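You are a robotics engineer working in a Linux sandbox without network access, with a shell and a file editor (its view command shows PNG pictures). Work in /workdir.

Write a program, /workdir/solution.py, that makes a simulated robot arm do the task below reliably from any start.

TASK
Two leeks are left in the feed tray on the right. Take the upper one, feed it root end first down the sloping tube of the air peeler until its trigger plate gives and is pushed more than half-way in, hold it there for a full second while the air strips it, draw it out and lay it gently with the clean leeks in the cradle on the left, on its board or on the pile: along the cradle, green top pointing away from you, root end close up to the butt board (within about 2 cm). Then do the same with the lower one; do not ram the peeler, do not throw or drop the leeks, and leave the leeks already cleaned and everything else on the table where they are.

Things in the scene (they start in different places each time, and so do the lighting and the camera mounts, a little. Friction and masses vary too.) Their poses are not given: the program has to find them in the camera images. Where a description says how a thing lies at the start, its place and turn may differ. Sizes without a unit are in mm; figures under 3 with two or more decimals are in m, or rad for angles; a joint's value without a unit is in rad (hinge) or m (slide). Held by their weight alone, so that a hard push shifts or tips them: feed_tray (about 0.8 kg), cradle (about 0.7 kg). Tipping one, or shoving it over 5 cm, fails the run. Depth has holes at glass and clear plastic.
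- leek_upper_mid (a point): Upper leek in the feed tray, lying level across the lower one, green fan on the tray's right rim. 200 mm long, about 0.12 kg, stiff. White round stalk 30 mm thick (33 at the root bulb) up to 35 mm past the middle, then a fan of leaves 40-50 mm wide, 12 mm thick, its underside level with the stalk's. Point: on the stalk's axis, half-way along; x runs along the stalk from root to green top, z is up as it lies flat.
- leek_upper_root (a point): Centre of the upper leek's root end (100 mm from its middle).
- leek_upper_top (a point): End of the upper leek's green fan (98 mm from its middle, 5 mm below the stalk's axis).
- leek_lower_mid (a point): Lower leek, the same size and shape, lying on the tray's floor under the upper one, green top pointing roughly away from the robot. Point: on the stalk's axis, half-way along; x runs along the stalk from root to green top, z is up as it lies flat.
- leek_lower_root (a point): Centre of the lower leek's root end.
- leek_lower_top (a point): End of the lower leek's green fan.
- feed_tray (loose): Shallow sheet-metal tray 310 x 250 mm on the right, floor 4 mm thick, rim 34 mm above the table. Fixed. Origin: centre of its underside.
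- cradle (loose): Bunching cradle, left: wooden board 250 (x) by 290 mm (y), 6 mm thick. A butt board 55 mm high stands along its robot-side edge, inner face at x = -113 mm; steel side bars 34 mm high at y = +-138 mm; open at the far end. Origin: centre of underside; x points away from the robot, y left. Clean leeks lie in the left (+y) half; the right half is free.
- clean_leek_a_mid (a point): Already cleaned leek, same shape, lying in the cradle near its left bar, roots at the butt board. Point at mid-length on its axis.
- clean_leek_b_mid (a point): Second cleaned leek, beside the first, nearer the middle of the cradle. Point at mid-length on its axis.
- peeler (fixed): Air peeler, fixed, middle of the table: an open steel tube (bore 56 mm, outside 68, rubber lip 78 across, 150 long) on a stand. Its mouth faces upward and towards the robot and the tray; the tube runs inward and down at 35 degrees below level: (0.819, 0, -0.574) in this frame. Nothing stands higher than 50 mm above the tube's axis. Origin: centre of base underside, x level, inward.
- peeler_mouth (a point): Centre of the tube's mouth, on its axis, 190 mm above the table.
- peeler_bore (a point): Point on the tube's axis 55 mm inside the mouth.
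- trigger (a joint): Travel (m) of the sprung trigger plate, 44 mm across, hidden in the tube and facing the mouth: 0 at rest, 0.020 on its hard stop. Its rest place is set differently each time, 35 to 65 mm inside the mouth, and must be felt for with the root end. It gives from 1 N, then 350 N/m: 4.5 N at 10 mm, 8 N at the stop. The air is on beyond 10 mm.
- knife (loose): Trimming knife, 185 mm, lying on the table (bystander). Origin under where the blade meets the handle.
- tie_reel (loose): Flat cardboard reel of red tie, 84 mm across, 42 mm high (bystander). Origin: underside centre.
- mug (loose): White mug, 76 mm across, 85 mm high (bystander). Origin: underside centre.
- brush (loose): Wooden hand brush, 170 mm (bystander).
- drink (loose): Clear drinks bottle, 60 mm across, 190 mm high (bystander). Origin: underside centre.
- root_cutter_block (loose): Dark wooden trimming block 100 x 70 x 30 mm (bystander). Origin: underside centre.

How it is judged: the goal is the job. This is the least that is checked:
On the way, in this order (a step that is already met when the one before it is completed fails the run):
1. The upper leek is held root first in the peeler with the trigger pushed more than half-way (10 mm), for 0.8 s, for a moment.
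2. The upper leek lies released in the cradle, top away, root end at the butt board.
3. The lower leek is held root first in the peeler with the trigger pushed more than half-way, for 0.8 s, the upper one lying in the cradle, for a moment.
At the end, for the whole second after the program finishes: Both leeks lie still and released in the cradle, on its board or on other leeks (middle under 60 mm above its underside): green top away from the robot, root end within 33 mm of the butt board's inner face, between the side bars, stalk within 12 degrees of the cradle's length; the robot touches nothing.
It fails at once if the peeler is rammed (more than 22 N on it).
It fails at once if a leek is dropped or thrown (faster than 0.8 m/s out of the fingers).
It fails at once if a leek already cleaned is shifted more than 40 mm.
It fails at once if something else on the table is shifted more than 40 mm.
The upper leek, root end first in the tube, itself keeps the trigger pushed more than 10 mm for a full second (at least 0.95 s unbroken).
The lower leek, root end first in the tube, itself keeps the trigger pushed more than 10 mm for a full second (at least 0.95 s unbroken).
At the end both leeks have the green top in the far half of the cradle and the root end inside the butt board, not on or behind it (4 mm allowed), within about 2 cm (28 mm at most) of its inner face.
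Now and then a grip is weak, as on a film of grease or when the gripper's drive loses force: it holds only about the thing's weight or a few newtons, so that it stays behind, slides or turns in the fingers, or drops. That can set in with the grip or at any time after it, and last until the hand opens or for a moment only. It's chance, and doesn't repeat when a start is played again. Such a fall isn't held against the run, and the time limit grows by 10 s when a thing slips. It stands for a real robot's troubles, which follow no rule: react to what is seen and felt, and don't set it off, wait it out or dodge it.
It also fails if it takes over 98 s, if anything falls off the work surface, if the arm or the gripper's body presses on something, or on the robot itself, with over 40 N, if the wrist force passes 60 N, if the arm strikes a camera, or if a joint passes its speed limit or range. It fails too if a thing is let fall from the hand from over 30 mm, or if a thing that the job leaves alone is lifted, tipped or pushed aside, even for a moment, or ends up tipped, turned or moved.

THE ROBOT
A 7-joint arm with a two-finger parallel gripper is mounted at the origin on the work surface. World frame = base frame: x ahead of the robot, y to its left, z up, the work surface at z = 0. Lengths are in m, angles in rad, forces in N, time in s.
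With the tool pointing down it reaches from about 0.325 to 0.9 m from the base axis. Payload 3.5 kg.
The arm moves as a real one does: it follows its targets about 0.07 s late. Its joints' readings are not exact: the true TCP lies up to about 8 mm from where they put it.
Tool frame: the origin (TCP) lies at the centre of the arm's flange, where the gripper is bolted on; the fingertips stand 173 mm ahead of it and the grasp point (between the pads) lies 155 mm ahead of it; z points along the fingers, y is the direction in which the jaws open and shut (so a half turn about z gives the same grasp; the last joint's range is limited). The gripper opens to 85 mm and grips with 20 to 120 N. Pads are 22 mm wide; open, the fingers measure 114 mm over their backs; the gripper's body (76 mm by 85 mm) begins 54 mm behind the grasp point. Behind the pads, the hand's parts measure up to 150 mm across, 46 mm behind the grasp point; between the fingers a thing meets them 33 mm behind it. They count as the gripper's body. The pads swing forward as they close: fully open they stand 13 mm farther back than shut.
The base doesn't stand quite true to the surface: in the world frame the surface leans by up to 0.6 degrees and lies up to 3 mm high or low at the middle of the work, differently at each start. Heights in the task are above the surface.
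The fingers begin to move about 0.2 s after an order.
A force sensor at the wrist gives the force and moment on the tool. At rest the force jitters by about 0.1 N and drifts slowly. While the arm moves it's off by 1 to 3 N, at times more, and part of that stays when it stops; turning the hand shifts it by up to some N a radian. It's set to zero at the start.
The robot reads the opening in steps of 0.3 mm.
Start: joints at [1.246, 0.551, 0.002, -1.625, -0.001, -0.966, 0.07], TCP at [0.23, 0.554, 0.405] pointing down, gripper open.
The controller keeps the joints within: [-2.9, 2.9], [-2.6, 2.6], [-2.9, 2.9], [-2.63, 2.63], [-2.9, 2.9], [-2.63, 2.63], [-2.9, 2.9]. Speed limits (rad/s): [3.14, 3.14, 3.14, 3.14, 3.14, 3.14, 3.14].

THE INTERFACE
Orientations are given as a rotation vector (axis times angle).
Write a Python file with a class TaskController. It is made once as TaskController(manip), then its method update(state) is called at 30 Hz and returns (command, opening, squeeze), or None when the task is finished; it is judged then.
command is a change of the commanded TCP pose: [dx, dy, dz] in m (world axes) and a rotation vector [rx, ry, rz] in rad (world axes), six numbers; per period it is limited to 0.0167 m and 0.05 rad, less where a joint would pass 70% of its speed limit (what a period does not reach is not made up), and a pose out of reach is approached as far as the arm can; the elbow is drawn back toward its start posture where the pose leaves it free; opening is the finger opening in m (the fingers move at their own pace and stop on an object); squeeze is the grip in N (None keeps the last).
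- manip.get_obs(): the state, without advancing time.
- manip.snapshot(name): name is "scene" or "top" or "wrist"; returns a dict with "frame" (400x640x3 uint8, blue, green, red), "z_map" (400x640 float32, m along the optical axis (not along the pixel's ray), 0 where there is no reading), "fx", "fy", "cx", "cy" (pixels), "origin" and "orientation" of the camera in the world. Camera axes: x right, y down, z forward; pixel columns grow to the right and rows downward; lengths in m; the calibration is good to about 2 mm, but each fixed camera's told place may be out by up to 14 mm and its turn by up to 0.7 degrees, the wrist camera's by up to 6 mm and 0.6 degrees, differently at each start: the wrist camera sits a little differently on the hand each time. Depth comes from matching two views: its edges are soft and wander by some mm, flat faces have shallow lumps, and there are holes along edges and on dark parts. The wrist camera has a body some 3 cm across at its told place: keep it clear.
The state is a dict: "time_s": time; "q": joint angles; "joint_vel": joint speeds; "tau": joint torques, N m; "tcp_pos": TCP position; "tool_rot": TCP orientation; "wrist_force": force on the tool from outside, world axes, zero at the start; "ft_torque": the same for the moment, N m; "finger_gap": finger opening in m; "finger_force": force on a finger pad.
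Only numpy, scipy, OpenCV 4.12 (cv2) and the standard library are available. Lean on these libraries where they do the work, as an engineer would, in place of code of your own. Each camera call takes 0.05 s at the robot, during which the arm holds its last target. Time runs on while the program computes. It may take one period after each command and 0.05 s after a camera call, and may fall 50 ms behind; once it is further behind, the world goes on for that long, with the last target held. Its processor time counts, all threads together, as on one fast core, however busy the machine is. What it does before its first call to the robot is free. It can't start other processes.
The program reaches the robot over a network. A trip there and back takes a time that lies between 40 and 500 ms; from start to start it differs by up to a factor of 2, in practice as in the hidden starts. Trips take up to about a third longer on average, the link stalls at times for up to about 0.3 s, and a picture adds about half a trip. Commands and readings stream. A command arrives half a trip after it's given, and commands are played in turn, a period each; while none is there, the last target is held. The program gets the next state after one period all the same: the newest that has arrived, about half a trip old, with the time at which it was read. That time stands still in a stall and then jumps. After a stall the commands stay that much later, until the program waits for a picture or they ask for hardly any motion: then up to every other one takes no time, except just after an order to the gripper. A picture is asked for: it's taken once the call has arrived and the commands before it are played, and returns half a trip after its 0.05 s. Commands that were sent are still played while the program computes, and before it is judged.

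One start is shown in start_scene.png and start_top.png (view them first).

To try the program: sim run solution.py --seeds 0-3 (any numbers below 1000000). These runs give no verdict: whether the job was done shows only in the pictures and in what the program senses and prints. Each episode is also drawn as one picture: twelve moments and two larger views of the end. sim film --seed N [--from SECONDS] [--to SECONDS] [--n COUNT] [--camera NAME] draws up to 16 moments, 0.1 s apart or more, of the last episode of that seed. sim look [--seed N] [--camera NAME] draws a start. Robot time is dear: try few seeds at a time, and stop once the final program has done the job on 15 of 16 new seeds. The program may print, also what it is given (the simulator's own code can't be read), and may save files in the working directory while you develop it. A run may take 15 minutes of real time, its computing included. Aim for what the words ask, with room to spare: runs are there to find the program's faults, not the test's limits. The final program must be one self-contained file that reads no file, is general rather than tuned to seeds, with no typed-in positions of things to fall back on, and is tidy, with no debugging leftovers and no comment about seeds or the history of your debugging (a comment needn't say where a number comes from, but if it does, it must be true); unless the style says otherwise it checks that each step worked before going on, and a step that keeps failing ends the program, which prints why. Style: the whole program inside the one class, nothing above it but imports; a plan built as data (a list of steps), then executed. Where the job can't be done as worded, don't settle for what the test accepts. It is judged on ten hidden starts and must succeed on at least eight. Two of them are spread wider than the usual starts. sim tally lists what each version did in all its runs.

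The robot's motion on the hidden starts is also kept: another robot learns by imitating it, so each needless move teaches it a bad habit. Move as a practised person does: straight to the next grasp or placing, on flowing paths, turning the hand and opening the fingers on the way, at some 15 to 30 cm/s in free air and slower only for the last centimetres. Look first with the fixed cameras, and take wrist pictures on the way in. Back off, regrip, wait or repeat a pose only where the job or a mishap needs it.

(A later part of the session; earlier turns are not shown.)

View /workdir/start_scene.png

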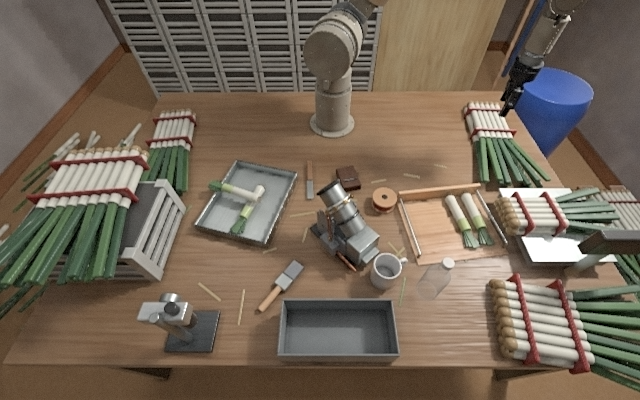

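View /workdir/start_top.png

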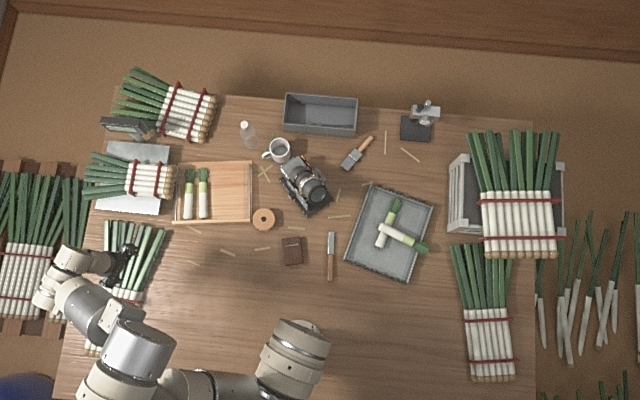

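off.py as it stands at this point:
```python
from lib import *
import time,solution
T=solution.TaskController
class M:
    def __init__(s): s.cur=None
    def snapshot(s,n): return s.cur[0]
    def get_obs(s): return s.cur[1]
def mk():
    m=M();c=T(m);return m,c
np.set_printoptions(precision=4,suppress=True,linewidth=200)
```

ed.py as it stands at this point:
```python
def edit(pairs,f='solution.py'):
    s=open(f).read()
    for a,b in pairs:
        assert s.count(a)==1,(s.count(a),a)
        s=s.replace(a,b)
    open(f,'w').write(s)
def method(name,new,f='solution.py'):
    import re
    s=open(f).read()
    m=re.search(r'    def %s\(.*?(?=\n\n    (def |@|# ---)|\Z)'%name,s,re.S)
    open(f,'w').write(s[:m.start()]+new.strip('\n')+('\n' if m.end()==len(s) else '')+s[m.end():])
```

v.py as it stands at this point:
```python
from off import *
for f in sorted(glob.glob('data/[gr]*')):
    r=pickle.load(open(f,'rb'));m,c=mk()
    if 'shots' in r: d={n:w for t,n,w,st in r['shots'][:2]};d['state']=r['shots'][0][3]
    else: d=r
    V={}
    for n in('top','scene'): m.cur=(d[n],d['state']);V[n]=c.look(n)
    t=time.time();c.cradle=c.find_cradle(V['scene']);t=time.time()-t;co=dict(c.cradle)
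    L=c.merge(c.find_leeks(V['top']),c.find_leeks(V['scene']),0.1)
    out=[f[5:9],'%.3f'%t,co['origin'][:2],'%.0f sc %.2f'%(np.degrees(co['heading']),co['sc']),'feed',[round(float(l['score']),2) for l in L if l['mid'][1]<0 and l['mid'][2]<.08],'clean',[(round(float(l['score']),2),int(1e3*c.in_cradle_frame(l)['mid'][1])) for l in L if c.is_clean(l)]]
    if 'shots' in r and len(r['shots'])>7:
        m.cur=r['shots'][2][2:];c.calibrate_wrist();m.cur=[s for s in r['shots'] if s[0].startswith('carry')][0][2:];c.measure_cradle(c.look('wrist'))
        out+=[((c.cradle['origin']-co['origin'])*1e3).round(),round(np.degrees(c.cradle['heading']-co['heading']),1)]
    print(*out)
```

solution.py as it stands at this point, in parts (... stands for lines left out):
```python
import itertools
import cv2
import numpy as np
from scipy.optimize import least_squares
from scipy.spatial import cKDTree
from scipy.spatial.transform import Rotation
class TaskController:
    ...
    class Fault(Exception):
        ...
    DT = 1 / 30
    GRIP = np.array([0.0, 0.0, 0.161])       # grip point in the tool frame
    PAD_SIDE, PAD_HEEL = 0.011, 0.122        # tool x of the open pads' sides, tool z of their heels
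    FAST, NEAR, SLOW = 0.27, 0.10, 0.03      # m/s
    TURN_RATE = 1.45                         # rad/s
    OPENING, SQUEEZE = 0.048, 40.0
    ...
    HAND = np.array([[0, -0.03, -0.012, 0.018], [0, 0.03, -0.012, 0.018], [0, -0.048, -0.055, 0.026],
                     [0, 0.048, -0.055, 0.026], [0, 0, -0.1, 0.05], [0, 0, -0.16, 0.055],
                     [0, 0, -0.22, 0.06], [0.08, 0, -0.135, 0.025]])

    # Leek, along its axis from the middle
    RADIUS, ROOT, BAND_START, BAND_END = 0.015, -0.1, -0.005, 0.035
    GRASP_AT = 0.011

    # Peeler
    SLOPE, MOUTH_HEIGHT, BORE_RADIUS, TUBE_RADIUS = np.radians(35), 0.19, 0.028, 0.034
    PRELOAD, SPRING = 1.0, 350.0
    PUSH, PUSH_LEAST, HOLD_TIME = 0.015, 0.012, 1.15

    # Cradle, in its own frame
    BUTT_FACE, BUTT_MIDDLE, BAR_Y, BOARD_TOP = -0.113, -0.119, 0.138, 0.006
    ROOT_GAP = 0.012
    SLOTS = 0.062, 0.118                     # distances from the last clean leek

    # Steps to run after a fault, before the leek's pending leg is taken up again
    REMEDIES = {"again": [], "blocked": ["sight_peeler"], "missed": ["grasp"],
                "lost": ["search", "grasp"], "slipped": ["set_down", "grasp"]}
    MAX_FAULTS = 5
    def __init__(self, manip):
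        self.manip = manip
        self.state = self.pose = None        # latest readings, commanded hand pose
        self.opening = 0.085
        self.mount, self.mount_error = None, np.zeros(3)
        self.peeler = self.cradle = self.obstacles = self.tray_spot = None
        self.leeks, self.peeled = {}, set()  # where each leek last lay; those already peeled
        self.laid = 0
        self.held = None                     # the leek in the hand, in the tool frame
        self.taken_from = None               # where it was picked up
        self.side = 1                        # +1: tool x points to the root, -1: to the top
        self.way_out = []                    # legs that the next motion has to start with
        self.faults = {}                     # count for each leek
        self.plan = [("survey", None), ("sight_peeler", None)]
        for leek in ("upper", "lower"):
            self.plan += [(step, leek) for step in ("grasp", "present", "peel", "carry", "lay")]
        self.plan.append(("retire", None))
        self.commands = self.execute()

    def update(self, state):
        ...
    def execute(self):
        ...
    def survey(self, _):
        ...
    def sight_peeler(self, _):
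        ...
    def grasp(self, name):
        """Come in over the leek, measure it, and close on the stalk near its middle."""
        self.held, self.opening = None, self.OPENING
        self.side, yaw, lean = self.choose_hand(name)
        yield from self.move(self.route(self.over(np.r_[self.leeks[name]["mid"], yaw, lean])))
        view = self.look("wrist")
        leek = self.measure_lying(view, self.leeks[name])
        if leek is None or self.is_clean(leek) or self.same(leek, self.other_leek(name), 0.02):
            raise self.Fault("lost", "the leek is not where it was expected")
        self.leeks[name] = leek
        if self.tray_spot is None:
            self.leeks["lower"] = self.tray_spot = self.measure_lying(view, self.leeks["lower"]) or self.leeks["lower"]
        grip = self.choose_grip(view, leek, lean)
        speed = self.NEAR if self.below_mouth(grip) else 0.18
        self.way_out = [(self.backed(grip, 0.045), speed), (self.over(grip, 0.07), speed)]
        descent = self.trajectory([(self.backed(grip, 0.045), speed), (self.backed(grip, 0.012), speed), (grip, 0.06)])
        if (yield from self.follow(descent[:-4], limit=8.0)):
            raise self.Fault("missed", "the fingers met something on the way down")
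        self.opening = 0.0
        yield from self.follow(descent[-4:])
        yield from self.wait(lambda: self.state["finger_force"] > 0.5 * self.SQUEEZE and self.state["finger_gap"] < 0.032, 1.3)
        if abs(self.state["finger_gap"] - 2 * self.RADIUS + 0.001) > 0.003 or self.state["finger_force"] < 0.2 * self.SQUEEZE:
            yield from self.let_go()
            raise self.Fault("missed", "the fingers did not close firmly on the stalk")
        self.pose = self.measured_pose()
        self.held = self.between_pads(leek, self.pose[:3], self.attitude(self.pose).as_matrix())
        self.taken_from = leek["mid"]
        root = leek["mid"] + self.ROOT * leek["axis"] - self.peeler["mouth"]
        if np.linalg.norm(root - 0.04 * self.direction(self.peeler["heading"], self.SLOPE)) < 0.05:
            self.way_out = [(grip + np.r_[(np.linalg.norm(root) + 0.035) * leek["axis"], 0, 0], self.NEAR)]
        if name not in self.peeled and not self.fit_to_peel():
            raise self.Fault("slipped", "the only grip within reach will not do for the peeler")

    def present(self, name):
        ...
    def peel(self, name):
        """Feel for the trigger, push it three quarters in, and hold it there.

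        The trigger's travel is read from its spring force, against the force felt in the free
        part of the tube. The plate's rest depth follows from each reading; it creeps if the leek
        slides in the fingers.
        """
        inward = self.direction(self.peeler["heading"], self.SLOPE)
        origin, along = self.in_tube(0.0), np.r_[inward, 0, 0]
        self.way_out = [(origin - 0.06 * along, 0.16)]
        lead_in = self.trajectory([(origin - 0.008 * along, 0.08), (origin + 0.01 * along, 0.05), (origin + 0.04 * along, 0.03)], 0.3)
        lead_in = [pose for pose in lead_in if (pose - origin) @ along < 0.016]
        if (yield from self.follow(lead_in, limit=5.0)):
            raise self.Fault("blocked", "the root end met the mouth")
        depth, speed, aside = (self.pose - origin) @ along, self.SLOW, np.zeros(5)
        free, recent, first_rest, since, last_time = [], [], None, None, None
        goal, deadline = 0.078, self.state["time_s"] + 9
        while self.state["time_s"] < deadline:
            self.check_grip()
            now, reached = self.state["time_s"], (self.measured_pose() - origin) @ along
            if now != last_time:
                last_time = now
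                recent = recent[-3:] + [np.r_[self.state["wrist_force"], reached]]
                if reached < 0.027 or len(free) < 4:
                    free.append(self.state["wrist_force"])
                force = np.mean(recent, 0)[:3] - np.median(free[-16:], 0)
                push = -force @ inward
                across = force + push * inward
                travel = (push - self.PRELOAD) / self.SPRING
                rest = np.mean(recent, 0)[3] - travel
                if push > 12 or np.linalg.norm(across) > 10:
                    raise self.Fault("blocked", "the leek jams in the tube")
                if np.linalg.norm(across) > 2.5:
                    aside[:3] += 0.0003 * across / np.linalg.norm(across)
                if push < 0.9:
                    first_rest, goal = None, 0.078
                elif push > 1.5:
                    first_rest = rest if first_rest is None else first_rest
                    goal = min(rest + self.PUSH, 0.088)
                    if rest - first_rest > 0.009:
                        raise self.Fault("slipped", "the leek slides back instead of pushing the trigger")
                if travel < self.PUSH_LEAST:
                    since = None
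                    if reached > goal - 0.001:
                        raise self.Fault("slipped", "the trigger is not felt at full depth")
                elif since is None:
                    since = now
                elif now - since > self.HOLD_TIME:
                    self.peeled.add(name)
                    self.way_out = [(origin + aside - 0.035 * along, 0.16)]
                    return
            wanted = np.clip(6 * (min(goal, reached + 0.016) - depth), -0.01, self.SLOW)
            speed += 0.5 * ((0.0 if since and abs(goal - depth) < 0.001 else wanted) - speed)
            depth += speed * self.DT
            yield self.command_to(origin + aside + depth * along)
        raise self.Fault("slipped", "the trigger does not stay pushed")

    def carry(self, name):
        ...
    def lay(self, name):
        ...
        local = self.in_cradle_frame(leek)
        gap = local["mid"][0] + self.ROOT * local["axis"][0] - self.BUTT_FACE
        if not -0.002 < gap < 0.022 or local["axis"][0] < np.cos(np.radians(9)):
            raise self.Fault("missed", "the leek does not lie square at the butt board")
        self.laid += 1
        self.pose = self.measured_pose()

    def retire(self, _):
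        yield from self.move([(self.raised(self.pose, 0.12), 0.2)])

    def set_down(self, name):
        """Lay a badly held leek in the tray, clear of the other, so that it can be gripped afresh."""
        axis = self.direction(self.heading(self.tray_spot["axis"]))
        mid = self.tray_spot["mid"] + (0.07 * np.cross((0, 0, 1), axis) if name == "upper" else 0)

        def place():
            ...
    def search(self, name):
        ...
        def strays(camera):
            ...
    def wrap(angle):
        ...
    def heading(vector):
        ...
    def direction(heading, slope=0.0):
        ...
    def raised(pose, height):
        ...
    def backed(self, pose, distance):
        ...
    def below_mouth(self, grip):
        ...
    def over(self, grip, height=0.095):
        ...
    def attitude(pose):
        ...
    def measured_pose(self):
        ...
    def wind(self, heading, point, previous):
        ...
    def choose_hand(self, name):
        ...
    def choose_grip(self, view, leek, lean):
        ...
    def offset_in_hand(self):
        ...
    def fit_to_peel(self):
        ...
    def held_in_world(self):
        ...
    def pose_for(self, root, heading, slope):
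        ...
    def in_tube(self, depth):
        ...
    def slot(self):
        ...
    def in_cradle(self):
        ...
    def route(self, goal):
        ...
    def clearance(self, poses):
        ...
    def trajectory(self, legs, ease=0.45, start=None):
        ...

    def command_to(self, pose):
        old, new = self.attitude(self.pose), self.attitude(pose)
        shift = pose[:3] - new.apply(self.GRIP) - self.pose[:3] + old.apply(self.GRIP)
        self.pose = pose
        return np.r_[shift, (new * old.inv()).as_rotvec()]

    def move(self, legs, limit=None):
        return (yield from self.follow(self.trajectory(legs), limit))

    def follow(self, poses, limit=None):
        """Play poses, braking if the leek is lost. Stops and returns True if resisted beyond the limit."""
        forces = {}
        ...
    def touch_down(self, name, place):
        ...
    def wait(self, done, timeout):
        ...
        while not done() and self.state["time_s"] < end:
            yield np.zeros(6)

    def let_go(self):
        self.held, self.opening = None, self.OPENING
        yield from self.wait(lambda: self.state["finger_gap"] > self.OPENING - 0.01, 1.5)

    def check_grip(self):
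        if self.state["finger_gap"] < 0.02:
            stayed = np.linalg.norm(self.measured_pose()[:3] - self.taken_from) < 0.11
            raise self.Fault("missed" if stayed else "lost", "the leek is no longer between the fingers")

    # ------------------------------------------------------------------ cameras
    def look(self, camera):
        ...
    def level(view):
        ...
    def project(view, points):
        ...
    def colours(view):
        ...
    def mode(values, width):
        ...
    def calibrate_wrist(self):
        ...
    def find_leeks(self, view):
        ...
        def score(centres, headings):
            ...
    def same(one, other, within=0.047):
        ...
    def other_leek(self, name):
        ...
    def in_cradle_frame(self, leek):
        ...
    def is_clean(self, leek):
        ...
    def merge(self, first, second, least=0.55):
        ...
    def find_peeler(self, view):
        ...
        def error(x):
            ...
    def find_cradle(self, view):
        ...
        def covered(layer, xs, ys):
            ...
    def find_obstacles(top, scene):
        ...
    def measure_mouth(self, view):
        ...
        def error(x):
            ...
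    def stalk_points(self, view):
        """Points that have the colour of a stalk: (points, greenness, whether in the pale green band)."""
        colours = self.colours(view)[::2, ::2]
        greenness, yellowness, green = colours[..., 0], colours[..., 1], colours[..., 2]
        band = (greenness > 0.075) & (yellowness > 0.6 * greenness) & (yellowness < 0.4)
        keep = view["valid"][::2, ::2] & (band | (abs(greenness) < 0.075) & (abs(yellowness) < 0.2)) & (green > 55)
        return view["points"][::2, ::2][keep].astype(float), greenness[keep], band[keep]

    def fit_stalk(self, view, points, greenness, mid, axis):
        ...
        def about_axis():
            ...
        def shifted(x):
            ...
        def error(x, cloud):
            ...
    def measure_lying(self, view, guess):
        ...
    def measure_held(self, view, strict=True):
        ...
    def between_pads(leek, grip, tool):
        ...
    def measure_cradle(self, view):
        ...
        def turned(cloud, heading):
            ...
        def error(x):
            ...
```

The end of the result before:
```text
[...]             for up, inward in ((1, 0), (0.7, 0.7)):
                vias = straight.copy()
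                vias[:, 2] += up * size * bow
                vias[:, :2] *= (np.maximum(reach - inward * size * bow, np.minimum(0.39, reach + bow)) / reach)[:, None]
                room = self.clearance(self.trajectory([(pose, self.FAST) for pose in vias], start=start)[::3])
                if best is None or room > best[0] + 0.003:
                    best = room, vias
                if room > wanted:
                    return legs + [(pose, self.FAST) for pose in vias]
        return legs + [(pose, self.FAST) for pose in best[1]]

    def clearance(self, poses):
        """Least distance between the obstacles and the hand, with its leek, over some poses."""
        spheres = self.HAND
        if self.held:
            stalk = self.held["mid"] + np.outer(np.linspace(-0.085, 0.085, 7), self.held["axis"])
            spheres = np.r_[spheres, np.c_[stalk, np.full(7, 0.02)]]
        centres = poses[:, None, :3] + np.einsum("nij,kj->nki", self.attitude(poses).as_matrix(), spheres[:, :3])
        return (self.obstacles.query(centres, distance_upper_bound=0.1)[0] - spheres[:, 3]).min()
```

```bash
cd /workdir; cat > stress.py <<'E'
from off import *
import solution
ls=solution.least_squares;last=[]
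def spy(*a,**k): r=ls(*a,**k);last.append(r);return r
solution.least_squares=spy
for f in sorted(glob.glob('data/r*')):
    r=pickle.load(open(f,'rb'));S=r['shots']
    if len(S)<7: continue
    out=[f[5:9]];ref={}
    for gi,gain in enumerate([(1,1,1),(.55,.55,.55),(1.3,1.3,1.3),(.92,1,1.08),(1.08,1,.92),(.97,1.02,.97),(1.02,.97,1.02)]):
        m,c=mk();G=lambda w:dict(w,frame=np.clip(w['frame']*np.array(gain),0,255).astype(np.uint8))
        class M2:
            def snapshot(s,n): return G([w for t,k,w,st in S if k==n][0])
            def get_obs(s): return S[2][3]
        c.manip=M2();bad=[]
        try: list(c.survey(None))
        except c.Fault: out.append('g%d:SURVEY'%gi);continue
        c.manip=m
        for i,(tag,n,w,st) in enumerate(S[3:]):
            if n!='wrist': continue
            m.cur=(G(w),st);v=c.look('wrist');step,name=tag.split();c.pose=c.measured_pose();l=None
            if step=='sight_peeler' and gi==0: c.measure_mouth(v);out.append('mouth %.2f'%np.mean(last[-1].fun<.002))
            if i==1:
                l=c.measure_lying(v,c.leeks[name])
                if gi==0:
                    p,g,b=c.stalk_points(v);s=(p-l['mid'])@l['axis'];k=np.linalg.norm(np.cross(p-l['mid'],l['axis']),axis=1)<.017
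                    out.append('g %.3f %.3f'%(np.median(g[k&(s<-.01)]),np.median(g[k&(s>0)])))
            elif step in('present','carry','lay'):
                for side in ((1,-1) if gi==0 else (ref.get(('s',i)),)):
                    if side is None: continue
                    c.side=side
                    try:
                        if step=='lay': l=c.measure_lying(v,dict(mid=v['grip']+side*.011*v['tool'][:,0],axis=-side*v['tool'][:,0]))
                        else: c.measure_held(v);l=c.held
                    except c.Fault: l=None
                    if l:
                        if gi==0: ref['s',i]=side;ref.setdefault('inl',[]).append(np.mean(abs(last[-1].fun)<.002))
                        break
            else: continue
            if gi==0: ref[i]=l
            if l is None: bad.append(step)
            elif ref[i] and np.linalg.norm(l['mid']-ref[i]['mid'])>.003: bad.append(step+'%.0f'%(1e3*np.linalg.norm(l['mid']-ref[i]['mid'])))
        if bad: out.append('g%d:%s'%(gi,','.join(bad)))
    out.append('inl %.2f'%min(ref['inl']))
    L=[e for e in r['log'] if e[2]=='peel lower'];
    if L and np.all(np.diff([e[0]['time_s'] for e in L])<1):
        d=c.direction(r['peeler']['heading'],c.SLOPE);s=np.array([(e[0]['tcp_pos']+Ro.from_rotvec(e[0]['tool_rot']).apply(T.GRIP))@d for e in L]);F=-np.array([e[0]['wrist_force'] for e in L])@d;t=np.array([e[0]['time_s'] for e in L])
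        s-=s[-1];F-=np.median(F[(s>-.03)&(s<-.02)]);k=np.argmax((F>.8)&(np.r_[F[1:],0]>.8)&(np.r_[F[2:],0,0]>.8)&(s>-.03))
        out.append('knee %.1f t>10mm %.2f'%(-s[k]*1e3,t[-1]-t[np.argmax(s>s[k]+.0105)]))
    print(*out)
E
OMP_NUM_THREADS=1 python3 stress.py
```

```text
r012 mouth 0.64 g 0.008 0.123 g3:SURVEY g4:SURVEY inl 0.92 knee 14.8 t>10mm 1.27
r013 mouth 0.64 g 0.012 0.128 g1:carry g3:SURVEY g4:grasp,present,carry,present,carry inl 0.94 knee 14.4 t>10mm 1.26
r014 mouth 0.64 g 0.014 0.130 g3:SURVEY g4:SURVEY inl 0.94 knee 14.7 t>10mm 1.27
r015 mouth 0.63 g 0.013 0.128 g1:carry g4:SURVEY inl 0.94 knee 15.0 t>10mm 1.29
r016 mouth 0.65 g 0.019 0.133 g3:SURVEY g4:SURVEY inl 0.94 knee 14.4 t>10mm 1.31
r017 mouth 0.66 g 0.011 0.128 g1:carry,lay g3:SURVEY g4:SURVEY inl 0.93 knee 14.8 t>10mm 1.23
r018 mouth 0.66 g 0.016 0.127 g3:SURVEY g4:SURVEY inl 0.92 knee 13.7 t>10mm 1.20
r019 mouth 0.66 g 0.017 0.127 g3:SURVEY g4:SURVEY inl 0.93 knee 13.4 t>10mm 1.22
r020 mouth 0.65 g 0.014 0.128 g3:SURVEY g4:SURVEY inl 0.94 knee 15.0 t>10mm 1.23
r021 mouth 0.66 g 0.009 0.126 g4:SURVEY inl 0.95 knee 14.9 t>10mm 1.26
r022 mouth 0.65 g 0.014 0.130 g3:SURVEY g4:grasp,present,carry,present,carry inl 0.94 knee 14.9 t>10mm 1.27
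r023 mouth 0.63 g 0.013 0.124 g3:SURVEY g4:SURVEY inl 1.00 knee 14.7 t>10mm 1.33
r024 mouth 0.63 g 0.014 0.130 g3:SURVEY g4:grasp,present,carry,present,carry,lay g6:carry,lay inl 0.96 knee 14.9 t>10mm 1.25
r026 mouth 0.65 g 0.017 0.132 g2:lay6 g3:SURVEY g4:SURVEY inl 0.98
r027 mouth 0.66 g 0.012 0.129 mouth 0.70 g3:SURVEY g4:SURVEY inl 0.99 knee 17.1 t>10mm 0.20
r028 mouth 0.64 g 0.012 0.129 mouth 0.69 g3:SURVEY g4:SURVEY inl 1.00
r029 mouth 0.66 g 0.012 0.129 mouth 0.70 g3:SURVEY g4:SURVEY inl 0.99
r030 mouth 0.66 g 0.012 0.129 g3:SURVEY g4:SURVEY inl 0.94 knee 15.3 t>10mm 1.27
r031 mouth 0.61 g 0.015 0.128 g1:carry4 g3:SURVEY g4:SURVEY inl 0.93 knee 14.7 t>10mm 1.23
```

```bash
cd /workdir; sed -i 's/(green > 55)/(green > 40)/' solution.py; sed -i 's/(.92,1,1.08),(1.08,1,.92)/(.96,1,1.04),(1.04,1,.96)/' stress.py; OMP_NUM_THREADS=1 python3 stress.py | cut -c1-90; cat > v.py <<'E'
from off import *
R={'top':[],'scene':[]}
for f in sorted(glob.glob('data/[gr]*')):
    r=pickle.load(open(f,'rb'));m,c=mk()
    if 'shots' in r: d={n:w for t,n,w,st in r['shots'][:2]};d['state']=r['shots'][0][3]
    else: d=r
    for n in R:
        m.cur=(d[n],d['state']);v=c.look(n);l=max([l for l in c.find_leeks(v) if -.48<l['mid'][1]<0],key=lambda l:l['mid'][2]);col=c.colours(v)
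        R[n].append(np.concatenate([col[tuple(c.project(v,l['mid']+s*l['axis']+(0,0,.008)).round().astype(int)[::-1])][:3] for s in(-.04,.015)]))
for n in R: print(n,np.min(R[n],0),np.max(R[n],0))
E
python3 v.py
```

```text
r012 mouth 0.64 g 0.008 0.123 inl 0.92 knee 14.8 t>10mm 1.27
r013 mouth 0.64 g 0.012 0.128 inl 0.94 knee 14.4 t>10mm 1.26
r014 mouth 0.64 g 0.014 0.130 inl 0.94 knee 14.7 t>10mm 1.27
r015 mouth 0.63 g 0.013 0.128 inl 0.94 knee 15.0 t>10mm 1.29
r016 mouth 0.65 g 0.019 0.133 inl 0.94 knee 14.4 t>10mm 1.31
r017 mouth 0.66 g 0.011 0.128 inl 0.93 knee 14.8 t>10mm 1.23
r018 mouth 0.66 g 0.016 0.127 inl 0.92 knee 13.7 t>10mm 1.20
r019 mouth 0.66 g 0.017 0.127 inl 0.94 knee 13.4 t>10mm 1.22
r020 mouth 0.65 g 0.014 0.128 inl 0.94 knee 15.0 t>10mm 1.23
r021 mouth 0.66 g 0.009 0.126 inl 0.95 knee 14.9 t>10mm 1.26
r022 mouth 0.65 g 0.014 0.130 inl 0.95 knee 14.9 t>10mm 1.27
r023 mouth 0.63 g 0.013 0.124 inl 0.99 knee 14.7 t>10mm 1.33
r024 mouth 0.63 g 0.014 0.130 g6:carry,lay inl 0.96 knee 14.9 t>10mm 1.25
r026 mouth 0.65 g 0.017 0.132 g2:lay6 inl 0.97
r027 mouth 0.66 g 0.012 0.129 mouth 0.70 inl 0.99 knee 17.1 t>10mm 0.20
r028 mouth 0.64 g 0.012 0.129 mouth 0.69 inl 1.00
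r029 mouth 0.66 g 0.012 0.129 mouth 0.70 inl 0.99
r030 mouth 0.66 g 0.012 0.129 inl 0.94 knee 15.3 t>10mm 1.27
r031 mouth 0.61 g 0.015 0.128 inl 0.93 knee 14.7 t>10mm 1.23
top [ -0.014    0.0056 179.       0.1183   0.086   93.    ] [  0.0321   0.0762 248.       0.1569   0.198  234.    ]
scene [  0.0052   0.0359 184.       0.1369   0.1698 145.    ] [  0.0246   0.0829 216.       0.1566   0.2069 202.    ]
```

```bash
cd /workdir; python3 - <<'E'
from ed import *
edit([
('''    PRELOAD, SPRING = 1.0, 350.0
    PUSH, PUSH_LEAST, HOLD_TIME = 0.015, 0.012, 1.15
''','''    PRELOAD, SPRING = 1.0, 350.0             # the trigger's, in N and N/m
    PUSH, PUSH_LEAST, HOLD_TIME = 0.015, 0.012, 1.15    # trigger travel aimed at, and least held
    FREE_DEPTH = 0.027                       # the plate never rests this near the mouth
    FEEL_DEPTH, MAX_DEPTH = 0.078, 0.088     # deepest without, and with, the plate felt
'''),
('''        lead_in = self.trajectory([(origin - 0.008 * along, 0.08), (origin + 0.01 * along, 0.05), (origin + 0.04 * along, 0.03)], 0.3)
        lead_in = [pose for pose in lead_in if (pose - origin) @ along < 0.016]
''','''        legs = [(origin + depth * along, speed) for depth, speed in ((-0.008, 0.08), (0.01, 0.05), (0.04, self.SLOW))]
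        lead_in = [pose for pose in self.trajectory(legs, ease=0.3) if (pose - origin) @ along < 0.016]
'''),
('goal, deadline = 0.078,','goal, deadline = self.FEEL_DEPTH,'),
('first_rest, goal = None, 0.078','first_rest, goal = None, self.FEEL_DEPTH'),
('self.PUSH, 0.088)','self.PUSH, self.MAX_DEPTH)'),
('if reached < 0.027 or','if reached < self.FREE_DEPTH or'),
('if np.linalg.norm(across) > 2.5:','if np.linalg.norm(across) > 2.5:    # give way to the bore\'s wall'),
('''            wanted = np.clip(6 *''','''            # The target never runs so far ahead of the delayed readings that it could reach the hard stop.
            wanted = np.clip(6 *'''),
('''        yield from self.wait(lambda: self.state["finger_force"] > 0.5 * self.SQUEEZE and self.state["finger_gap"] < 0.032, 1.3)
        if abs(self.state["finger_gap"] - 2 * self.RADIUS + 0.001) > 0.003 or self.state["finger_force"] < 0.2 * self.SQUEEZE:
''','''        yield from self.wait(self.closed_on_stalk, 1.3)
        if not self.closed_on_stalk():
'''),
('''    def check_grip(self):''','''    def closed_on_stalk(self):
        return 0.026 < self.state["finger_gap"] < 0.032 and self.state["finger_force"] > 0.5 * self.SQUEEZE

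    def check_grip(self):'''),
('''        self.opening = 0.0
''','''        self.opening = 0.0                   # the fingers start late, so order them early
'''),
('''self.SLOPE)) < 0.05:
            self.way_out''','''self.SLOPE)) < 0.05:
            # Left behind in the tube: it has to come out lengthwise.
            self.way_out'''),
('''        self.laid = 0
''','''        self.laid = 0                        # how many lie in the cradle
'''),
('''    def retire(self, _):
''','''    def retire(self, _):
        """Lift the hand clear of the last leek."""
'''),
('''    def move(self, legs, limit=None):''','''    def move(self, legs, limit=None):'''),
('''        self.mount, self.mount_error = None, np.zeros(3)
''','''        self.mount, self.mount_error = None, np.zeros(3)    # the wrist camera's, in the tool frame
'''),
('''            # The target never runs so far ahead of the delayed readings that it could reach the hard stop.
''','''            # The target stays close enough to the delayed readings not to reach the hard stop.
'''),
])
E
awk 'length>125{print FILENAME":"NR": "length}' solution.py; sed -n '485,$p' solution.py
```

```bash
cd /workdir; sim run solution.py --seeds 100-107
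```

```text

    def trajectory(self, legs, ease=0.45, start=None):
        """One pose a period along (pose, speed) legs; a moving average rounds corners and ends."""
        poses, times = [self.pose if start is None else start], [0.0]
        for pose, speed in legs:
            step = pose - poses[-1]
            times.append(times[-1] + max(np.linalg.norm(step[:3]) / speed, np.linalg.norm(step[3:]) / self.TURN_RATE, 1e-3))
            poses.append(pose)
        window = np.hanning(int(ease / self.DT) + 2)[1:-1]
        ticks = np.arange(2 - len(window), np.ceil(times[-1] / self.DT) + len(window)) * self.DT
        return np.stack([np.convolve(np.interp(ticks, times, column), window / window.sum(), "valid")
                         for column in np.transpose(poses)], 1)

    def command_to(self, pose):
        old, new = self.attitude(self.pose), self.attitude(pose)
        shift = pose[:3] - new.apply(self.GRIP) - self.pose[:3] + old.apply(self.GRIP)
        self.pose = pose
        return np.r_[shift, (new * old.inv()).as_rotvec()]

    def move(self, legs, limit=None):
        return (yield from self.follow(self.trajectory(legs), limit))

    def follow(self, poses, limit=None):
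        """Play poses, braking if the leek is lost. Stops and returns True if resisted beyond the limit."""
        forces = {}
        for pose in poses:
            step = pose - self.pose
            yield self.command_to(pose)
            if self.held and self.state["finger_gap"] < 0.02:
                for share in np.linspace(1, 0, 8)[1:]:
                    yield self.command_to(self.pose + share * step)
                self.check_grip()
            forces[self.state["time_s"]] = self.state["wrist_force"]
            if limit and len(forces) > 6:
                felt, course = np.array(list(forces.values())), poses[-1][:3] - poses[0][:3]
                resistance = (np.median(felt[:-3], 0) - felt[-3:]) @ course / (np.linalg.norm(course) + 1e-9)
                if resistance.min() > limit or resistance[-1] > limit + 8:
                    for back in np.linspace(self.pose, self.measured_pose(), 6)[1:]:
                        yield self.command_to(back)
                    return True
        return False

    def touch_down(self, name, place):
        """Lower the leek until it is placed or felt to touch. After a mishap its fan may hang on edge."""
        height, creep = (0.02, 0.013) if name in self.faults else (0.008, 0.02)
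        legs = [(self.raised(place, 0.075), 0.22), (self.raised(place, 0.045), 0.12),
                (self.raised(place, height), self.NEAR), (place, creep)]
        yield from self.move(legs, limit=4.0)

    def wait(self, done, timeout):
        end = self.state["time_s"] + timeout
        while not done() and self.state["time_s"] < end:
            yield np.zeros(6)

    def let_go(self):
        self.held, self.opening = None, self.OPENING
        yield from self.wait(lambda: self.state["finger_gap"] > self.OPENING - 0.01, 1.5)

    def closed_on_stalk(self):
        return 0.026 < self.state["finger_gap"] < 0.032 and self.state["finger_force"] > 0.5 * self.SQUEEZE

    def check_grip(self):
        if self.state["finger_gap"] < 0.02:
            stayed = np.linalg.norm(self.measured_pose()[:3] - self.taken_from) < 0.11
            raise self.Fault("missed" if stayed else "lost", "the leek is no longer between the fingers")

    # ------------------------------------------------------------------ cameras

    def look(self, camera):
        """Take a picture; it comes back with a world point for each pixel."""
        view = self.manip.snapshot(camera)
        self.state = self.manip.get_obs()
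        view = dict(view, turn=Rotation.from_rotvec(view["orientation"]).as_matrix(), valid=view["z_map"] > 0)
        if camera == "wrist":
            if self.mount is None:
                tool = Rotation.from_rotvec(self.state["tool_rot"]).as_matrix()
                self.mount = tool.T @ view["turn"], (view["origin"] - self.state["tcp_pos"]) @ tool
            view["tool"] = view["turn"] @ self.mount[0].T
            view["grip"] = view["origin"] + view["tool"] @ (self.GRIP - self.mount[1])
            view["origin"] = view["origin"] - view["tool"] @ self.mount_error
        depth = view["z_map"]
        rows, columns = np.indices(depth.shape, np.float32)
        local = cv2.merge([(columns - np.float32(view["cx"])) / np.float32(view["fx"]) * depth,
                           (rows - np.float32(view["cy"])) / np.float32(view["fy"]) * depth, depth])
        view["points"] = cv2.transform(local, np.c_[view["turn"], view["origin"]])
        if camera != "wrist":
            self.level(view)
        return view

    @staticmethod
    def level(view):
        """Shift a fixed camera's points so that their z is the height above the table."""
        points = view["points"]
        table = points[::4, ::4][view["valid"][::4, ::4]]
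        table = table[(abs(table - (0.5, 0, 0)) < (0.35, 0.6, 0.04)).all(1)]
        basis, keep = np.c_[table[:, :2], np.ones(len(table))], np.ones(len(table), bool)
        for _ in range(6):
            plane = np.linalg.lstsq(basis[keep], table[keep, 2], rcond=None)[0]
            error = abs(table[:, 2] - basis @ plane)
            keep = error < 2.7 * np.median(error[keep])
        points[..., 2] -= points[..., 0] * plane[0] + points[..., 1] * plane[1] + plane[2]

    @staticmethod
    def project(view, points):
        local = (points - view["origin"]) @ view["turn"]
        return local[..., :2] / local[..., 2:] * (view["fx"], view["fy"]) + (view["cx"], view["cy"])

    @staticmethod
    def colours(view):
        """Per pixel: greenness, yellowness, green and blue."""
        blue, green, red = cv2.split(cv2.GaussianBlur(view["frame"], (3, 3), 0.6).astype(np.float32) + 1)
        return cv2.merge([1 - (red + blue) / (2 * green), (red - blue) / green, green, blue])

    @staticmethod
    def mode(values, width):
        """The value around which most of the values lie."""
        values = np.sort(values)
        counts = np.searchsorted(values, values + width) - np.searchsorted(values, values - width)
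        return values[abs(values - values[counts.argmax()]) < width].mean()

    def calibrate_wrist(self):
        """Find the wrist camera's mounting error from where it sees the open pads."""
        view = self.look("wrist")
        points = (view["points"][view["valid"] & (view["z_map"] < 0.19)] - view["grip"]) @ view["tool"] + self.GRIP
        points = points[(abs(points - (0, 0, 0.135)) < (0.03, 0.06, 0.03)).all(1)]
        pads = points[abs(points[:, 2] - 0.142) < 0.012]
        if min((pads[:, 1] < 0).sum(), (pads[:, 1] > 0).sum()) < 100:
            raise self.Fault("fatal", "the wrist camera does not show the fingers")
        left, right = self.mode(pads[pads[:, 1] < 0, 1], 0.001), self.mode(pads[pads[:, 1] > 0, 1], 0.001)
        edges = points[abs(abs(points[:, 1] - (left + right) / 2) - (right - left) / 2 - 0.0035) < 0.0025]
        x = self.mode(edges[abs(edges[:, 2] - 0.142) < 0.012, 0], 0.001)
        z = self.mode(edges[(abs(edges[:, 0] - x + 0.0042) < 0.0027) & (edges[:, 2] < 0.135), 2], 0.001)
        self.mount_error = np.clip([x - self.PAD_SIDE, (left + right) / 2, z - self.PAD_HEEL], -0.007, 0.007)

    # ------------------------------------------------------------------ rough finding, fixed cameras

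    def find_leeks(self, view):
        """Match the pattern of white stalk, pale green band and dark fan around each greenish point."""
        colours = self.colours(view)
        seeds = view["points"][(colours[..., 0] > 0.08) & (abs(colours[..., 1] - 0.2) < 0.13) & view["valid"]]
        seeds = seeds[(abs(seeds - (0.53, 0, 0.14)) < (0.35, 0.58, 0.13)).all(1)]
        seeds = seeds[np.unique(np.floor(seeds[:, :2] / 0.007) @ [1, 1000], return_index=True)[1]]
        white = np.linspace(-0.108, -0.028, 6)
        patches = [(white, (-0.008, 0.008)), (white, (-0.024, 0.024)), ((-0.012, 0.0, 0.012), (-0.008, 0.008)),
                   ((-0.01, 0.01), (-0.025,)), ((-0.01, 0.01), (0.025,)), ((0.095, 0.11), (-0.011, 0.011))]
        patches += [((0.027, 0.048, 0.07), (across,)) for across in (-0.009, 0.0, 0.009)]

        def score(centres, headings):
            pixel = self.project(view, centres)
            dx, dy = [100 * (self.project(view, centres + 0.01 * e) - pixel) for e in np.eye(3)[:2]]
            seen = []
            for along, across in patches:
                offsets = np.outer(np.add.outer(along, 1j * np.array(across)), np.exp(1j * headings))
                at = pixel[:, None] + dx[:, None] * offsets.real.reshape(-1, 1) + dy[:, None] * offsets.imag.reshape(-1, 1)
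                found = cv2.remap(colours, at.astype(np.float32), None, cv2.INTER_LINEAR, borderMode=cv2.BORDER_REPLICATE)
                seen.append(found.reshape(len(centres), *offsets.shape, 4).mean(1).transpose(2, 0, 1))
            stalk, beside_stalk, band, right, left, beyond, *leaves = seen
            beside_band = 0.75 * np.minimum(right, left) + 0.25 * np.maximum(right, left)
            weights = np.clip([leaf[0] for leaf in leaves], 0.01, None) ** 2    # a fan on edge is narrow
            fan = (weights[:, None] * leaves).sum(0) / weights.sum(0)
            cues = [(band[0] - np.maximum(stalk[0], beside_band[0]) - 0.01) / 0.06,
                    (fan[0] - np.maximum(stalk[0], beyond[0]) - 0.02) / 0.09,
                    (0.92 - fan[2] / band[2]) / 0.18,
                    (band[2] / stalk[2] - 0.65) / 0.1,
                    (0.24 - abs(stalk[1])) / 0.08,
                    (1.02 - beside_stalk[3] / stalk[3]) / 0.15]
            return np.tanh(np.clip(cues, 0, None)).prod(0)

        if not len(seeds):
            return []
        leeks, headings = [], np.radians(np.arange(0, 360, 10))
        scores, pixels = score(seeds, headings), self.project(view, seeds)
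        while scores.max() > 0.12 and len(leeks) < 8:
            i, j = np.unravel_index(scores.argmax(), scores.shape)
            apart = np.linalg.norm(pixels - pixels[i], axis=1) * np.linalg.norm(seeds[i] - view["origin"]) / view["fx"]
            scores[apart < 0.033] = 0
            centres = np.median(seeds[apart < 0.012], 0) + 0.002 * np.mgrid[-5:6, -5:6, 0:1].reshape(3, -1).T
            fine = headings[j] + np.radians(np.arange(-10, 11, 2))
            local = score(centres, fine)
            weight = np.clip(local - 0.85 * local.max(), 1e-9, None)
            axis = self.direction(np.average(fine, 0, weight.sum(0)))
            mid = np.average(centres, 0, weight.sum(1)) - (self.BAND_START + self.BAND_END) / 2 * axis - (0, 0, 0.008)
            leeks.append(dict(mid=mid, axis=axis, score=local.max()))
        return leeks

    @staticmethod
    def same(one, other, within=0.047):
        """Whether two sightings are of one leek, by default within the fixed cameras' errors."""
        return np.linalg.norm(one["mid"] - other["mid"]) < within and one["axis"] @ other["axis"] > 0.88

    def other_leek(self, name):
        return self.leeks["lower" if name == "upper" else "upper"]

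    def in_cradle_frame(self, leek):
        turn = Rotation.from_euler("z", self.cradle["heading"]).as_matrix()
        return dict(mid=(leek["mid"] - self.cradle["origin"]) @ turn, axis=leek["axis"] @ turn)

    def is_clean(self, leek):
        """Whether a leek lies where those cleaned earlier do, and so is to be left alone."""
        local = self.in_cradle_frame(leek)
        x, y, z = local["mid"]
        return abs(x) < 0.05 and self.cradle["last_y"] - 0.03 < y < 0.17 and z < 0.04 and local["axis"][0] > 0.93

    def merge(self, first, second, least=0.55):
        """The leeks that both cameras see, or that one sees beyond doubt, the surest first."""
        leeks, unpaired = [], list(second)
        for leek in first:
            twins = [i for i, other in enumerate(unpaired) if self.same(leek, other)]
            if twins:
                twin = unpaired.pop(min(twins, key=lambda i: np.linalg.norm(unpaired[i]["mid"] - leek["mid"])))
                leek = dict(mid=(leek["mid"] + twin["mid"]) / 2, score=leek["score"] + twin["score"],
                            axis=self.direction(self.heading(leek["axis"] + twin["axis"])))
            leeks.append(leek)
        return sorted((leek for leek in leeks + unpaired if leek["score"] > least), key=lambda leek: -leek["score"])

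    def find_peeler(self, view):
        """Fit the sloping tube to the largest patch at the height of its mouth."""
        points = view["points"]
        tall = view["valid"] & (abs(points - np.float32((0.6, 0, 0.195))) < np.float32((0.25, 0.35, 0.045))).all(2)
        count, labels, stats, _ = cv2.connectedComponentsWithStats(tall.astype(np.uint8))
        if count < 2:
            return None
        tube = points[labels == 1 + stats[1:, cv2.CC_STAT_AREA].argmax()][::2].astype(float)

        def error(x):
            offsets = tube - (x[0], x[1], self.MOUTH_HEIGHT)
            return np.linalg.norm(np.cross(offsets, self.direction(x[2], self.SLOPE)), axis=1) - self.TUBE_RADIUS

        starts = [np.r_[(np.median(tube, 0) - 0.06 * self.direction(h))[:2], h] for h in np.radians([-10, 30, 70])]
        fit = min((least_squares(error, x, loss="cauchy", f_scale=0.003, x_scale=[1, 1, 10]) for x in starts),
                  key=lambda result: result.cost)
        if np.mean(abs(fit.fun) < 0.005) < 0.5:
            return None
        return dict(mouth=np.r_[fit.x[:2], self.MOUTH_HEIGHT], heading=fit.x[2])

    def find_cradle(self, view):
        """Match the butt board, the side bars and the free half of the board to a height map."""
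        cell = 0.004
        points = view["points"][view["valid"]]
        points = points[(abs(points - np.float32((0.52, 0.33, 0.02))) < np.float32((0.34, 0.32, 0.06))).all(1)]
        layers = np.zeros((240, 240, 3), np.float32)
        rows, columns = (points[:, :2] / cell).astype(int).T
        for k, (low, high) in enumerate(((0.042, 0.062), (0.02, 0.04), (-0.005, 0.014))):
            inside = (points[:, 2] > low) & (points[:, 2] < high)
            layers[rows[inside], columns[inside], k] = 1
        seeds = (np.argwhere(layers[::2, ::2, 0]) * 2) @ [1, 1j]
        if not len(seeds):
            return None
        layers = cv2.GaussianBlur(cv2.dilate(layers, np.ones((3, 3))), (5, 5), 0)
        headings = np.radians(np.arange(-40, 41, 2))

        def covered(layer, xs, ys):
            offsets = np.outer(np.add.outer(np.subtract(xs, self.BUTT_MIDDLE), 1j * np.array(ys)), np.exp(1j * headings))
            at = (seeds[:, None] + offsets.ravel() / cell).astype(np.complex64)
            found = cv2.remap(layers[..., layer], at.imag.copy(), at.real.copy(), cv2.INTER_NEAREST)
            return found.reshape(len(seeds), *offsets.shape).mean(1)

        scores = (covered(0, [self.BUTT_MIDDLE], np.linspace(-0.14, 0.14, 15))
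                  * (0.3 + covered(1, np.linspace(-0.08, 0.09, 6), (-self.BAR_Y, self.BAR_Y)))
                  * covered(2, (-0.085, -0.02, 0.05), (-0.11, -0.07, -0.03)))
        i, j = np.unravel_index(scores.argmax(), scores.shape)
        if scores[i, j] < 0.35:
            return None
        origin = cell * np.array([seeds[i].real, seeds[i].imag, 0]) - self.BUTT_MIDDLE * self.direction(headings[j])
        return dict(origin=origin, heading=headings[j], last_y=self.BAR_Y / 4, measured=False)

    @staticmethod
    def find_obstacles(top, scene):
        """Tall things that both cameras see, filled in down to the table."""
        clouds = []
        for view in (top, scene):
            points = view["points"][view["valid"]]
            points = points[(abs(points - np.float32((0.58, 0, 0.16))) < np.float32((0.3, 0.7, 0.09))).all(1)]
            clouds.append(points[np.unique(np.floor(points / 0.012) @ [1, 1e3, 1e6], return_index=True)[1]])
        points = clouds[1][cKDTree(clouds[0]).query(clouds[1])[0] < 0.025]
        return cKDTree(np.concatenate([points * (1, 1, share) for share in (1, 0.8, 0.6, 0.4, 0.2)]))

    # ------------------------------------------------------------------ close measuring, wrist camera

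    def measure_mouth(self, view):
        """Fit the bore, the outer wall and the lip's face."""
        points = view["points"][::3, ::3][view["valid"][::3, ::3]].astype(float)
        inward = self.direction(self.peeler["heading"], self.SLOPE)
        points = points[np.linalg.norm(points - self.peeler["mouth"] - 0.015 * inward, axis=1) < 0.072]
        if len(points) < 200:
            raise self.Fault("fatal", "the wrist camera does not show the peeler's mouth")
        points = points[::1 + len(points) // 1200]
        to_camera = view["origin"] - points

        def error(x):
            axis = self.direction(x[3], self.SLOPE)
            depth = (points - x[:3]) @ axis
            radial = points - x[:3] - np.outer(depth, axis)
            radius = np.linalg.norm(radial, axis=1)
            outer = np.einsum("ij,ij->i", radial, to_camera) > 0
            wall = np.hypot(radius - np.where(outer, self.TUBE_RADIUS, self.BORE_RADIUS), np.minimum(depth, 0))
            lip = np.hypot(depth, np.maximum(abs(radius - 0.0335) - 0.0055, 0))
            return np.r_[np.minimum(wall, lip), 0.05 * self.wrap(x[3] - self.peeler["heading"])]

        x = np.r_[self.peeler["mouth"], self.peeler["heading"]]
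        for scale in (0.012, 0.004, 0.0015):
            fit = least_squares(error, x, loss="cauchy", f_scale=scale, x_scale=[1, 1, 1, 10], max_nfev=15)
            x = fit.x
        if np.mean(fit.fun < 0.002) < 0.45:
            raise self.Fault("fatal", "the peeler's mouth does not match its model")
        self.peeler = dict(mouth=x[:3], heading=x[3])

    def stalk_points(self, view):
        """Points that have the colour of a stalk: (points, greenness, whether in the pale green band)."""
        colours = self.colours(view)[::2, ::2]
        greenness, yellowness, green = colours[..., 0], colours[..., 1], colours[..., 2]
        band = (greenness > 0.075) & (yellowness > 0.6 * greenness) & (yellowness < 0.4)
        keep = view["valid"][::2, ::2] & (band | (abs(greenness) < 0.075) & (abs(yellowness) < 0.2)) & (green > 40)
        return view["points"][::2, ::2][keep].astype(float), greenness[keep], band[keep]

    def fit_stalk(self, view, points, greenness, mid, axis):
        """Fit the round stalk near a guess; place it lengthwise by an edge of the green band."""
        rays = view["origin"] - points
        rays /= np.linalg.norm(rays, axis=1)[:, None]

        def about_axis():
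            along = (points - mid) @ axis
            radial = points - mid - np.outer(along, axis)
            radius = np.linalg.norm(radial, axis=1)
            return along, radius, np.einsum("ij,ij->i", radial, rays) > 0.35 * radius

        def shifted(x):
            normals = np.linalg.svd(axis[None])[2][1:]
            tilted = axis + x[2:] @ normals
            return mid + x[:2] @ normals, tilted / np.linalg.norm(tilted)

        def error(x, cloud):
            point, vector = shifted(x)
            return np.linalg.norm(np.cross(cloud - point, vector), axis=1) - self.RADIUS

        for reach in (0.028, 0.02):
            along, radius, facing = about_axis()
            near = points[(along > -0.075) & (along < self.BAND_END - 0.003) & (radius < reach) & facing]
            if len(near) < 100:
                return None
            fit = least_squares(error, np.zeros(4), args=(near[::1 + len(near) // 500],), loss="cauchy",
                                f_scale=0.001, x_scale=[1, 1, 20, 20], max_nfev=15)
            mid, axis = shifted(fit.x)
        along, radius, facing = about_axis()
        skin = facing & (abs(radius - self.RADIUS) < 0.002)
        along, greenness = along[skin], greenness[skin]
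        band = along[greenness > 0.075]
        if np.mean(abs(fit.fun) < 0.002) < 0.55 or len(band) < 40:
            return None
        places = np.arange(-0.07, 0.07, 0.0005)
        before, after = [abs(along - places[:, None] - shift) < 0.003 for shift in (-0.003, 0.003)]
        rise = after @ greenness / (after.sum(1) + 2) - before @ greenness / (before.sum(1) + 2)
        rise[np.minimum(before.sum(1), after.sum(1)) < 20] = 0
        if rise.max() > 0.06:
            return dict(mid=mid + (places[rise.argmax()] - self.BAND_START) * axis, axis=axis)
        end = np.percentile(band, 99)
        in_view = 0 < self.project(view, mid + (end + 0.012) * axis)[1] < len(view["frame"])
        if not in_view or np.sum(along > end + 0.004) > 20:
            return None
        return dict(mid=mid + (end - self.BAND_END) * axis, axis=axis)

    def measure_lying(self, view, guess):
        """Measure a lying leek, starting from the green band nearest to a guess."""
        points, greenness, band = self.stalk_points(view)
        to_band = (self.BAND_START + self.BAND_END) / 2 * guess["axis"]
        centre = guess["mid"] + to_band + (0, 0, 0.012)
        patch = points[band & (points[:, 2] > 0.012)]
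        for reach in (0.045, 0.03, 0.03):
            near = patch[np.linalg.norm(patch - centre, axis=1) < reach]
            if len(near) < 40:
                return None
            centre = np.median(near, 0)
        close = np.linalg.norm(points - centre, axis=1) < 0.13
        return self.fit_stalk(view, points[close], greenness[close], centre - to_band - (0, 0, 0.012), guess["axis"])

    def measure_held(self, view, strict=True):
        """Measure how the leek sits between the pads."""
        self.check_grip()
        points, greenness, _ = self.stalk_points(view)
        local = (points - view["grip"]) @ view["tool"]
        close = (abs(local[:, 1]) < 0.017) & (np.linalg.norm(local, axis=1) < 0.13)
        ridge = local[close & (abs(local[:, 1]) < 0.005)]
        leek = None
        if len(ridge) > 30:
            axis = np.linalg.svd((ridge - ridge.mean(0)) * (1, 0, 1), full_matrices=False)[2][0]
            axis *= -self.side * np.sign(axis[0])
            on_axis = ridge.mean(0) + self.RADIUS * self.side * np.cross((0, 1, 0), axis)
            mid = on_axis - (on_axis @ axis + self.GRASP_AT) * axis
            self.held = dict(mid=mid, axis=axis)
            leek = self.fit_stalk(view, points[close], greenness[close],
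                                  view["grip"] + view["tool"] @ mid, view["tool"] @ axis)
        elif self.state["finger_force"] < 0.5:
            raise self.Fault("lost", "the leek is neither seen nor felt in the hand")
        if leek is not None:
            self.held = self.between_pads(leek, view["grip"], view["tool"])
        elif strict:
            raise self.Fault("slipped", "the leek's green band is not seen at the fingers")

    @staticmethod
    def between_pads(leek, grip, tool):
        """A leek in the tool frame; the pads centre it and square it up."""
        axis = leek["axis"] @ tool * (1, 0, 1)
        return dict(mid=(leek["mid"] - grip) @ tool * (1, 0, 1), axis=axis / np.linalg.norm(axis))

    def measure_cradle(self, view):
        """Fit the butt board's top edge and the side bars; find the last of the clean leeks."""
        points = view["points"][::2, ::2][view["valid"][::2, ::2]].astype(float) - self.cradle["origin"]

        def turned(cloud, heading):
            return cloud @ Rotation.from_euler("z", heading).as_matrix()

        heading = self.cradle["heading"]
        points = points[(abs(turned(points, heading)) < (0.17, 0.19, 0.075)).all(1)]
        board = points[(abs(turned(points, heading)) < (0.08, 0.1, 0.025)).all(1)]
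        if len(board) < 200:
            raise self.Fault("again", "the wrist camera does not show the cradle")
        base = self.mode(board[:, 2], 0.002) - self.BOARD_TOP
        points[:, 2] -= base
        local = turned(points, heading)
        butt = points[(abs(local[:, 2] - 0.054) < 0.004) & (local[:, 0] < -0.07) & (abs(local[:, 1]) < 0.13)]
        bars = points[(abs(local[:, 2] - 0.031) < 0.005) & (abs(local[:, 0]) < 0.08) & (local[:, 1] < -0.09)]
        if min(len(butt), len(bars)) < 40:
            raise self.Fault("again", "the wrist camera does not show the butt board and the side bar")

        def error(x):
            return np.r_[turned(butt, x[2])[:, 0] - x[0] - self.BUTT_MIDDLE, turned(bars, x[2])[:, 1] - x[1] + self.BAR_Y]

        starts = [np.array([self.mode(turned(butt, h)[:, 0], 0.006) - self.BUTT_MIDDLE,
                            self.mode(turned(bars, h)[:, 1], 0.005) + self.BAR_Y, h])
                  for h in heading + np.radians(np.arange(-9, 10, 3))]
        start = max(starts, key=lambda x: np.sum(abs(error(x)) < 0.006))
        x = least_squares(error, start, loss="cauchy", f_scale=0.005, x_scale=[1, 1, 10]).x
        local = turned(points, x[2]) - (x[0], x[1], 0)
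        stalks = local[(abs(local - (-0.045, 0, 0.034)) < (0.045, 0.12, 0.008)).all(1), 1]
        counts, edges = np.histogram(stalks, np.arange(-0.12, 0.121, 0.004))
        last_y = edges[np.argmax(counts > 0.3 * counts.max())] + 0.012 if len(stalks) > 100 else self.cradle["last_y"]
        origin = self.cradle["origin"] + turned(np.array([x[0], x[1], base]), -x[2])
        self.cradle = dict(origin=origin, heading=x[2], last_y=last_y, measured=True)
```

```text
seed 100: ran (40.49 s, 0.17 s of it while the program computed)
  peaks (forces smoothed over 0.04 s; joint_speed as a share of its limit): {'wrist_N': 6.52, 'joint_speed': 0.55}
  printed:
    Both leeks are peeled and lie in the cradle.
seed 101: ran (39.45 s, 0.18 s of it while the program computed)
  peaks (forces smoothed over 0.04 s; joint_speed as a share of its limit): {'wrist_N': 6.26, 'joint_speed': 0.58}
  printed:
    Both leeks are peeled and lie in the cradle.
seed 102: ran (39.9 s, 0.2 s of it while the program computed)
  peaks (forces smoothed over 0.04 s; joint_speed as a share of its limit): {'wrist_N': 5.66, 'joint_speed': 0.55}
  printed:
    Both leeks are peeled and lie in the cradle.
seed 103: ran (39.66 s, 0.2 s of it while the program computed)
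  peaks (forces smoothed over 0.04 s; joint_speed as a share of its limit): {'wrist_N': 5.71, 'joint_speed': 0.57}
  printed:
    Both leeks are peeled and lie in the cradle.
seed 104: ran (39.33 s, 0.19 s of it while the program computed)
  peaks (forces smoothed over 0.04 s; joint_speed as a share of its limit): {'wrist_N': 5.86, 'joint_speed': 0.58}
  printed:
    Both leeks are peeled and lie in the cradle.
seed 105: ran (39.55 s, 0.22 s of it while the program computed)
  peaks (forces smoothed over 0.04 s; joint_speed as a share of its limit): {'wrist_N': 6.07, 'joint_speed': 0.56}
  printed:
    Both leeks are peeled and lie in the cradle.
seed 106: ran (43.96 s, 0.16 s of it while the program computed)
  peaks (forces smoothed over 0.04 s; joint_speed as a share of its limit): {'wrist_N': 6.23, 'joint_speed': 0.55}
  printed:
    25.4 s, present lower: the leek is no longer between the fingers
    Both leeks are peeled and lie in the cradle.
seed 107: ran (43.49 s, 0.16 s of it while the program computed)
  peaks (forces smoothed over 0.04 s; joint_speed as a share of its limit): {'wrist_N': 12.85, 'joint_speed': 0.57}
  printed:
    25.2 s, present lower: the leek is no longer between the fingers
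    Both leeks are peeled and lie in the cradle.
seed 100 drawn, picture: /workdir/pics/film_40_100.png
seed 101 drawn, picture: /workdir/pics/film_40_101.png
seed 102 drawn, picture: /workdir/pics/film_40_102.png
seed 103 drawn, picture: /workdir/pics/film_40_103.png
seed 104 drawn, picture: /workdir/pics/film_40_104.png
seed 105 drawn, picture: /workdir/pics/film_40_105.png
seed 106 drawn, picture: /workdir/pics/film_40_106.png
seed 107 drawn, picture: /workdir/pics/film_40_107.png
8 run
```

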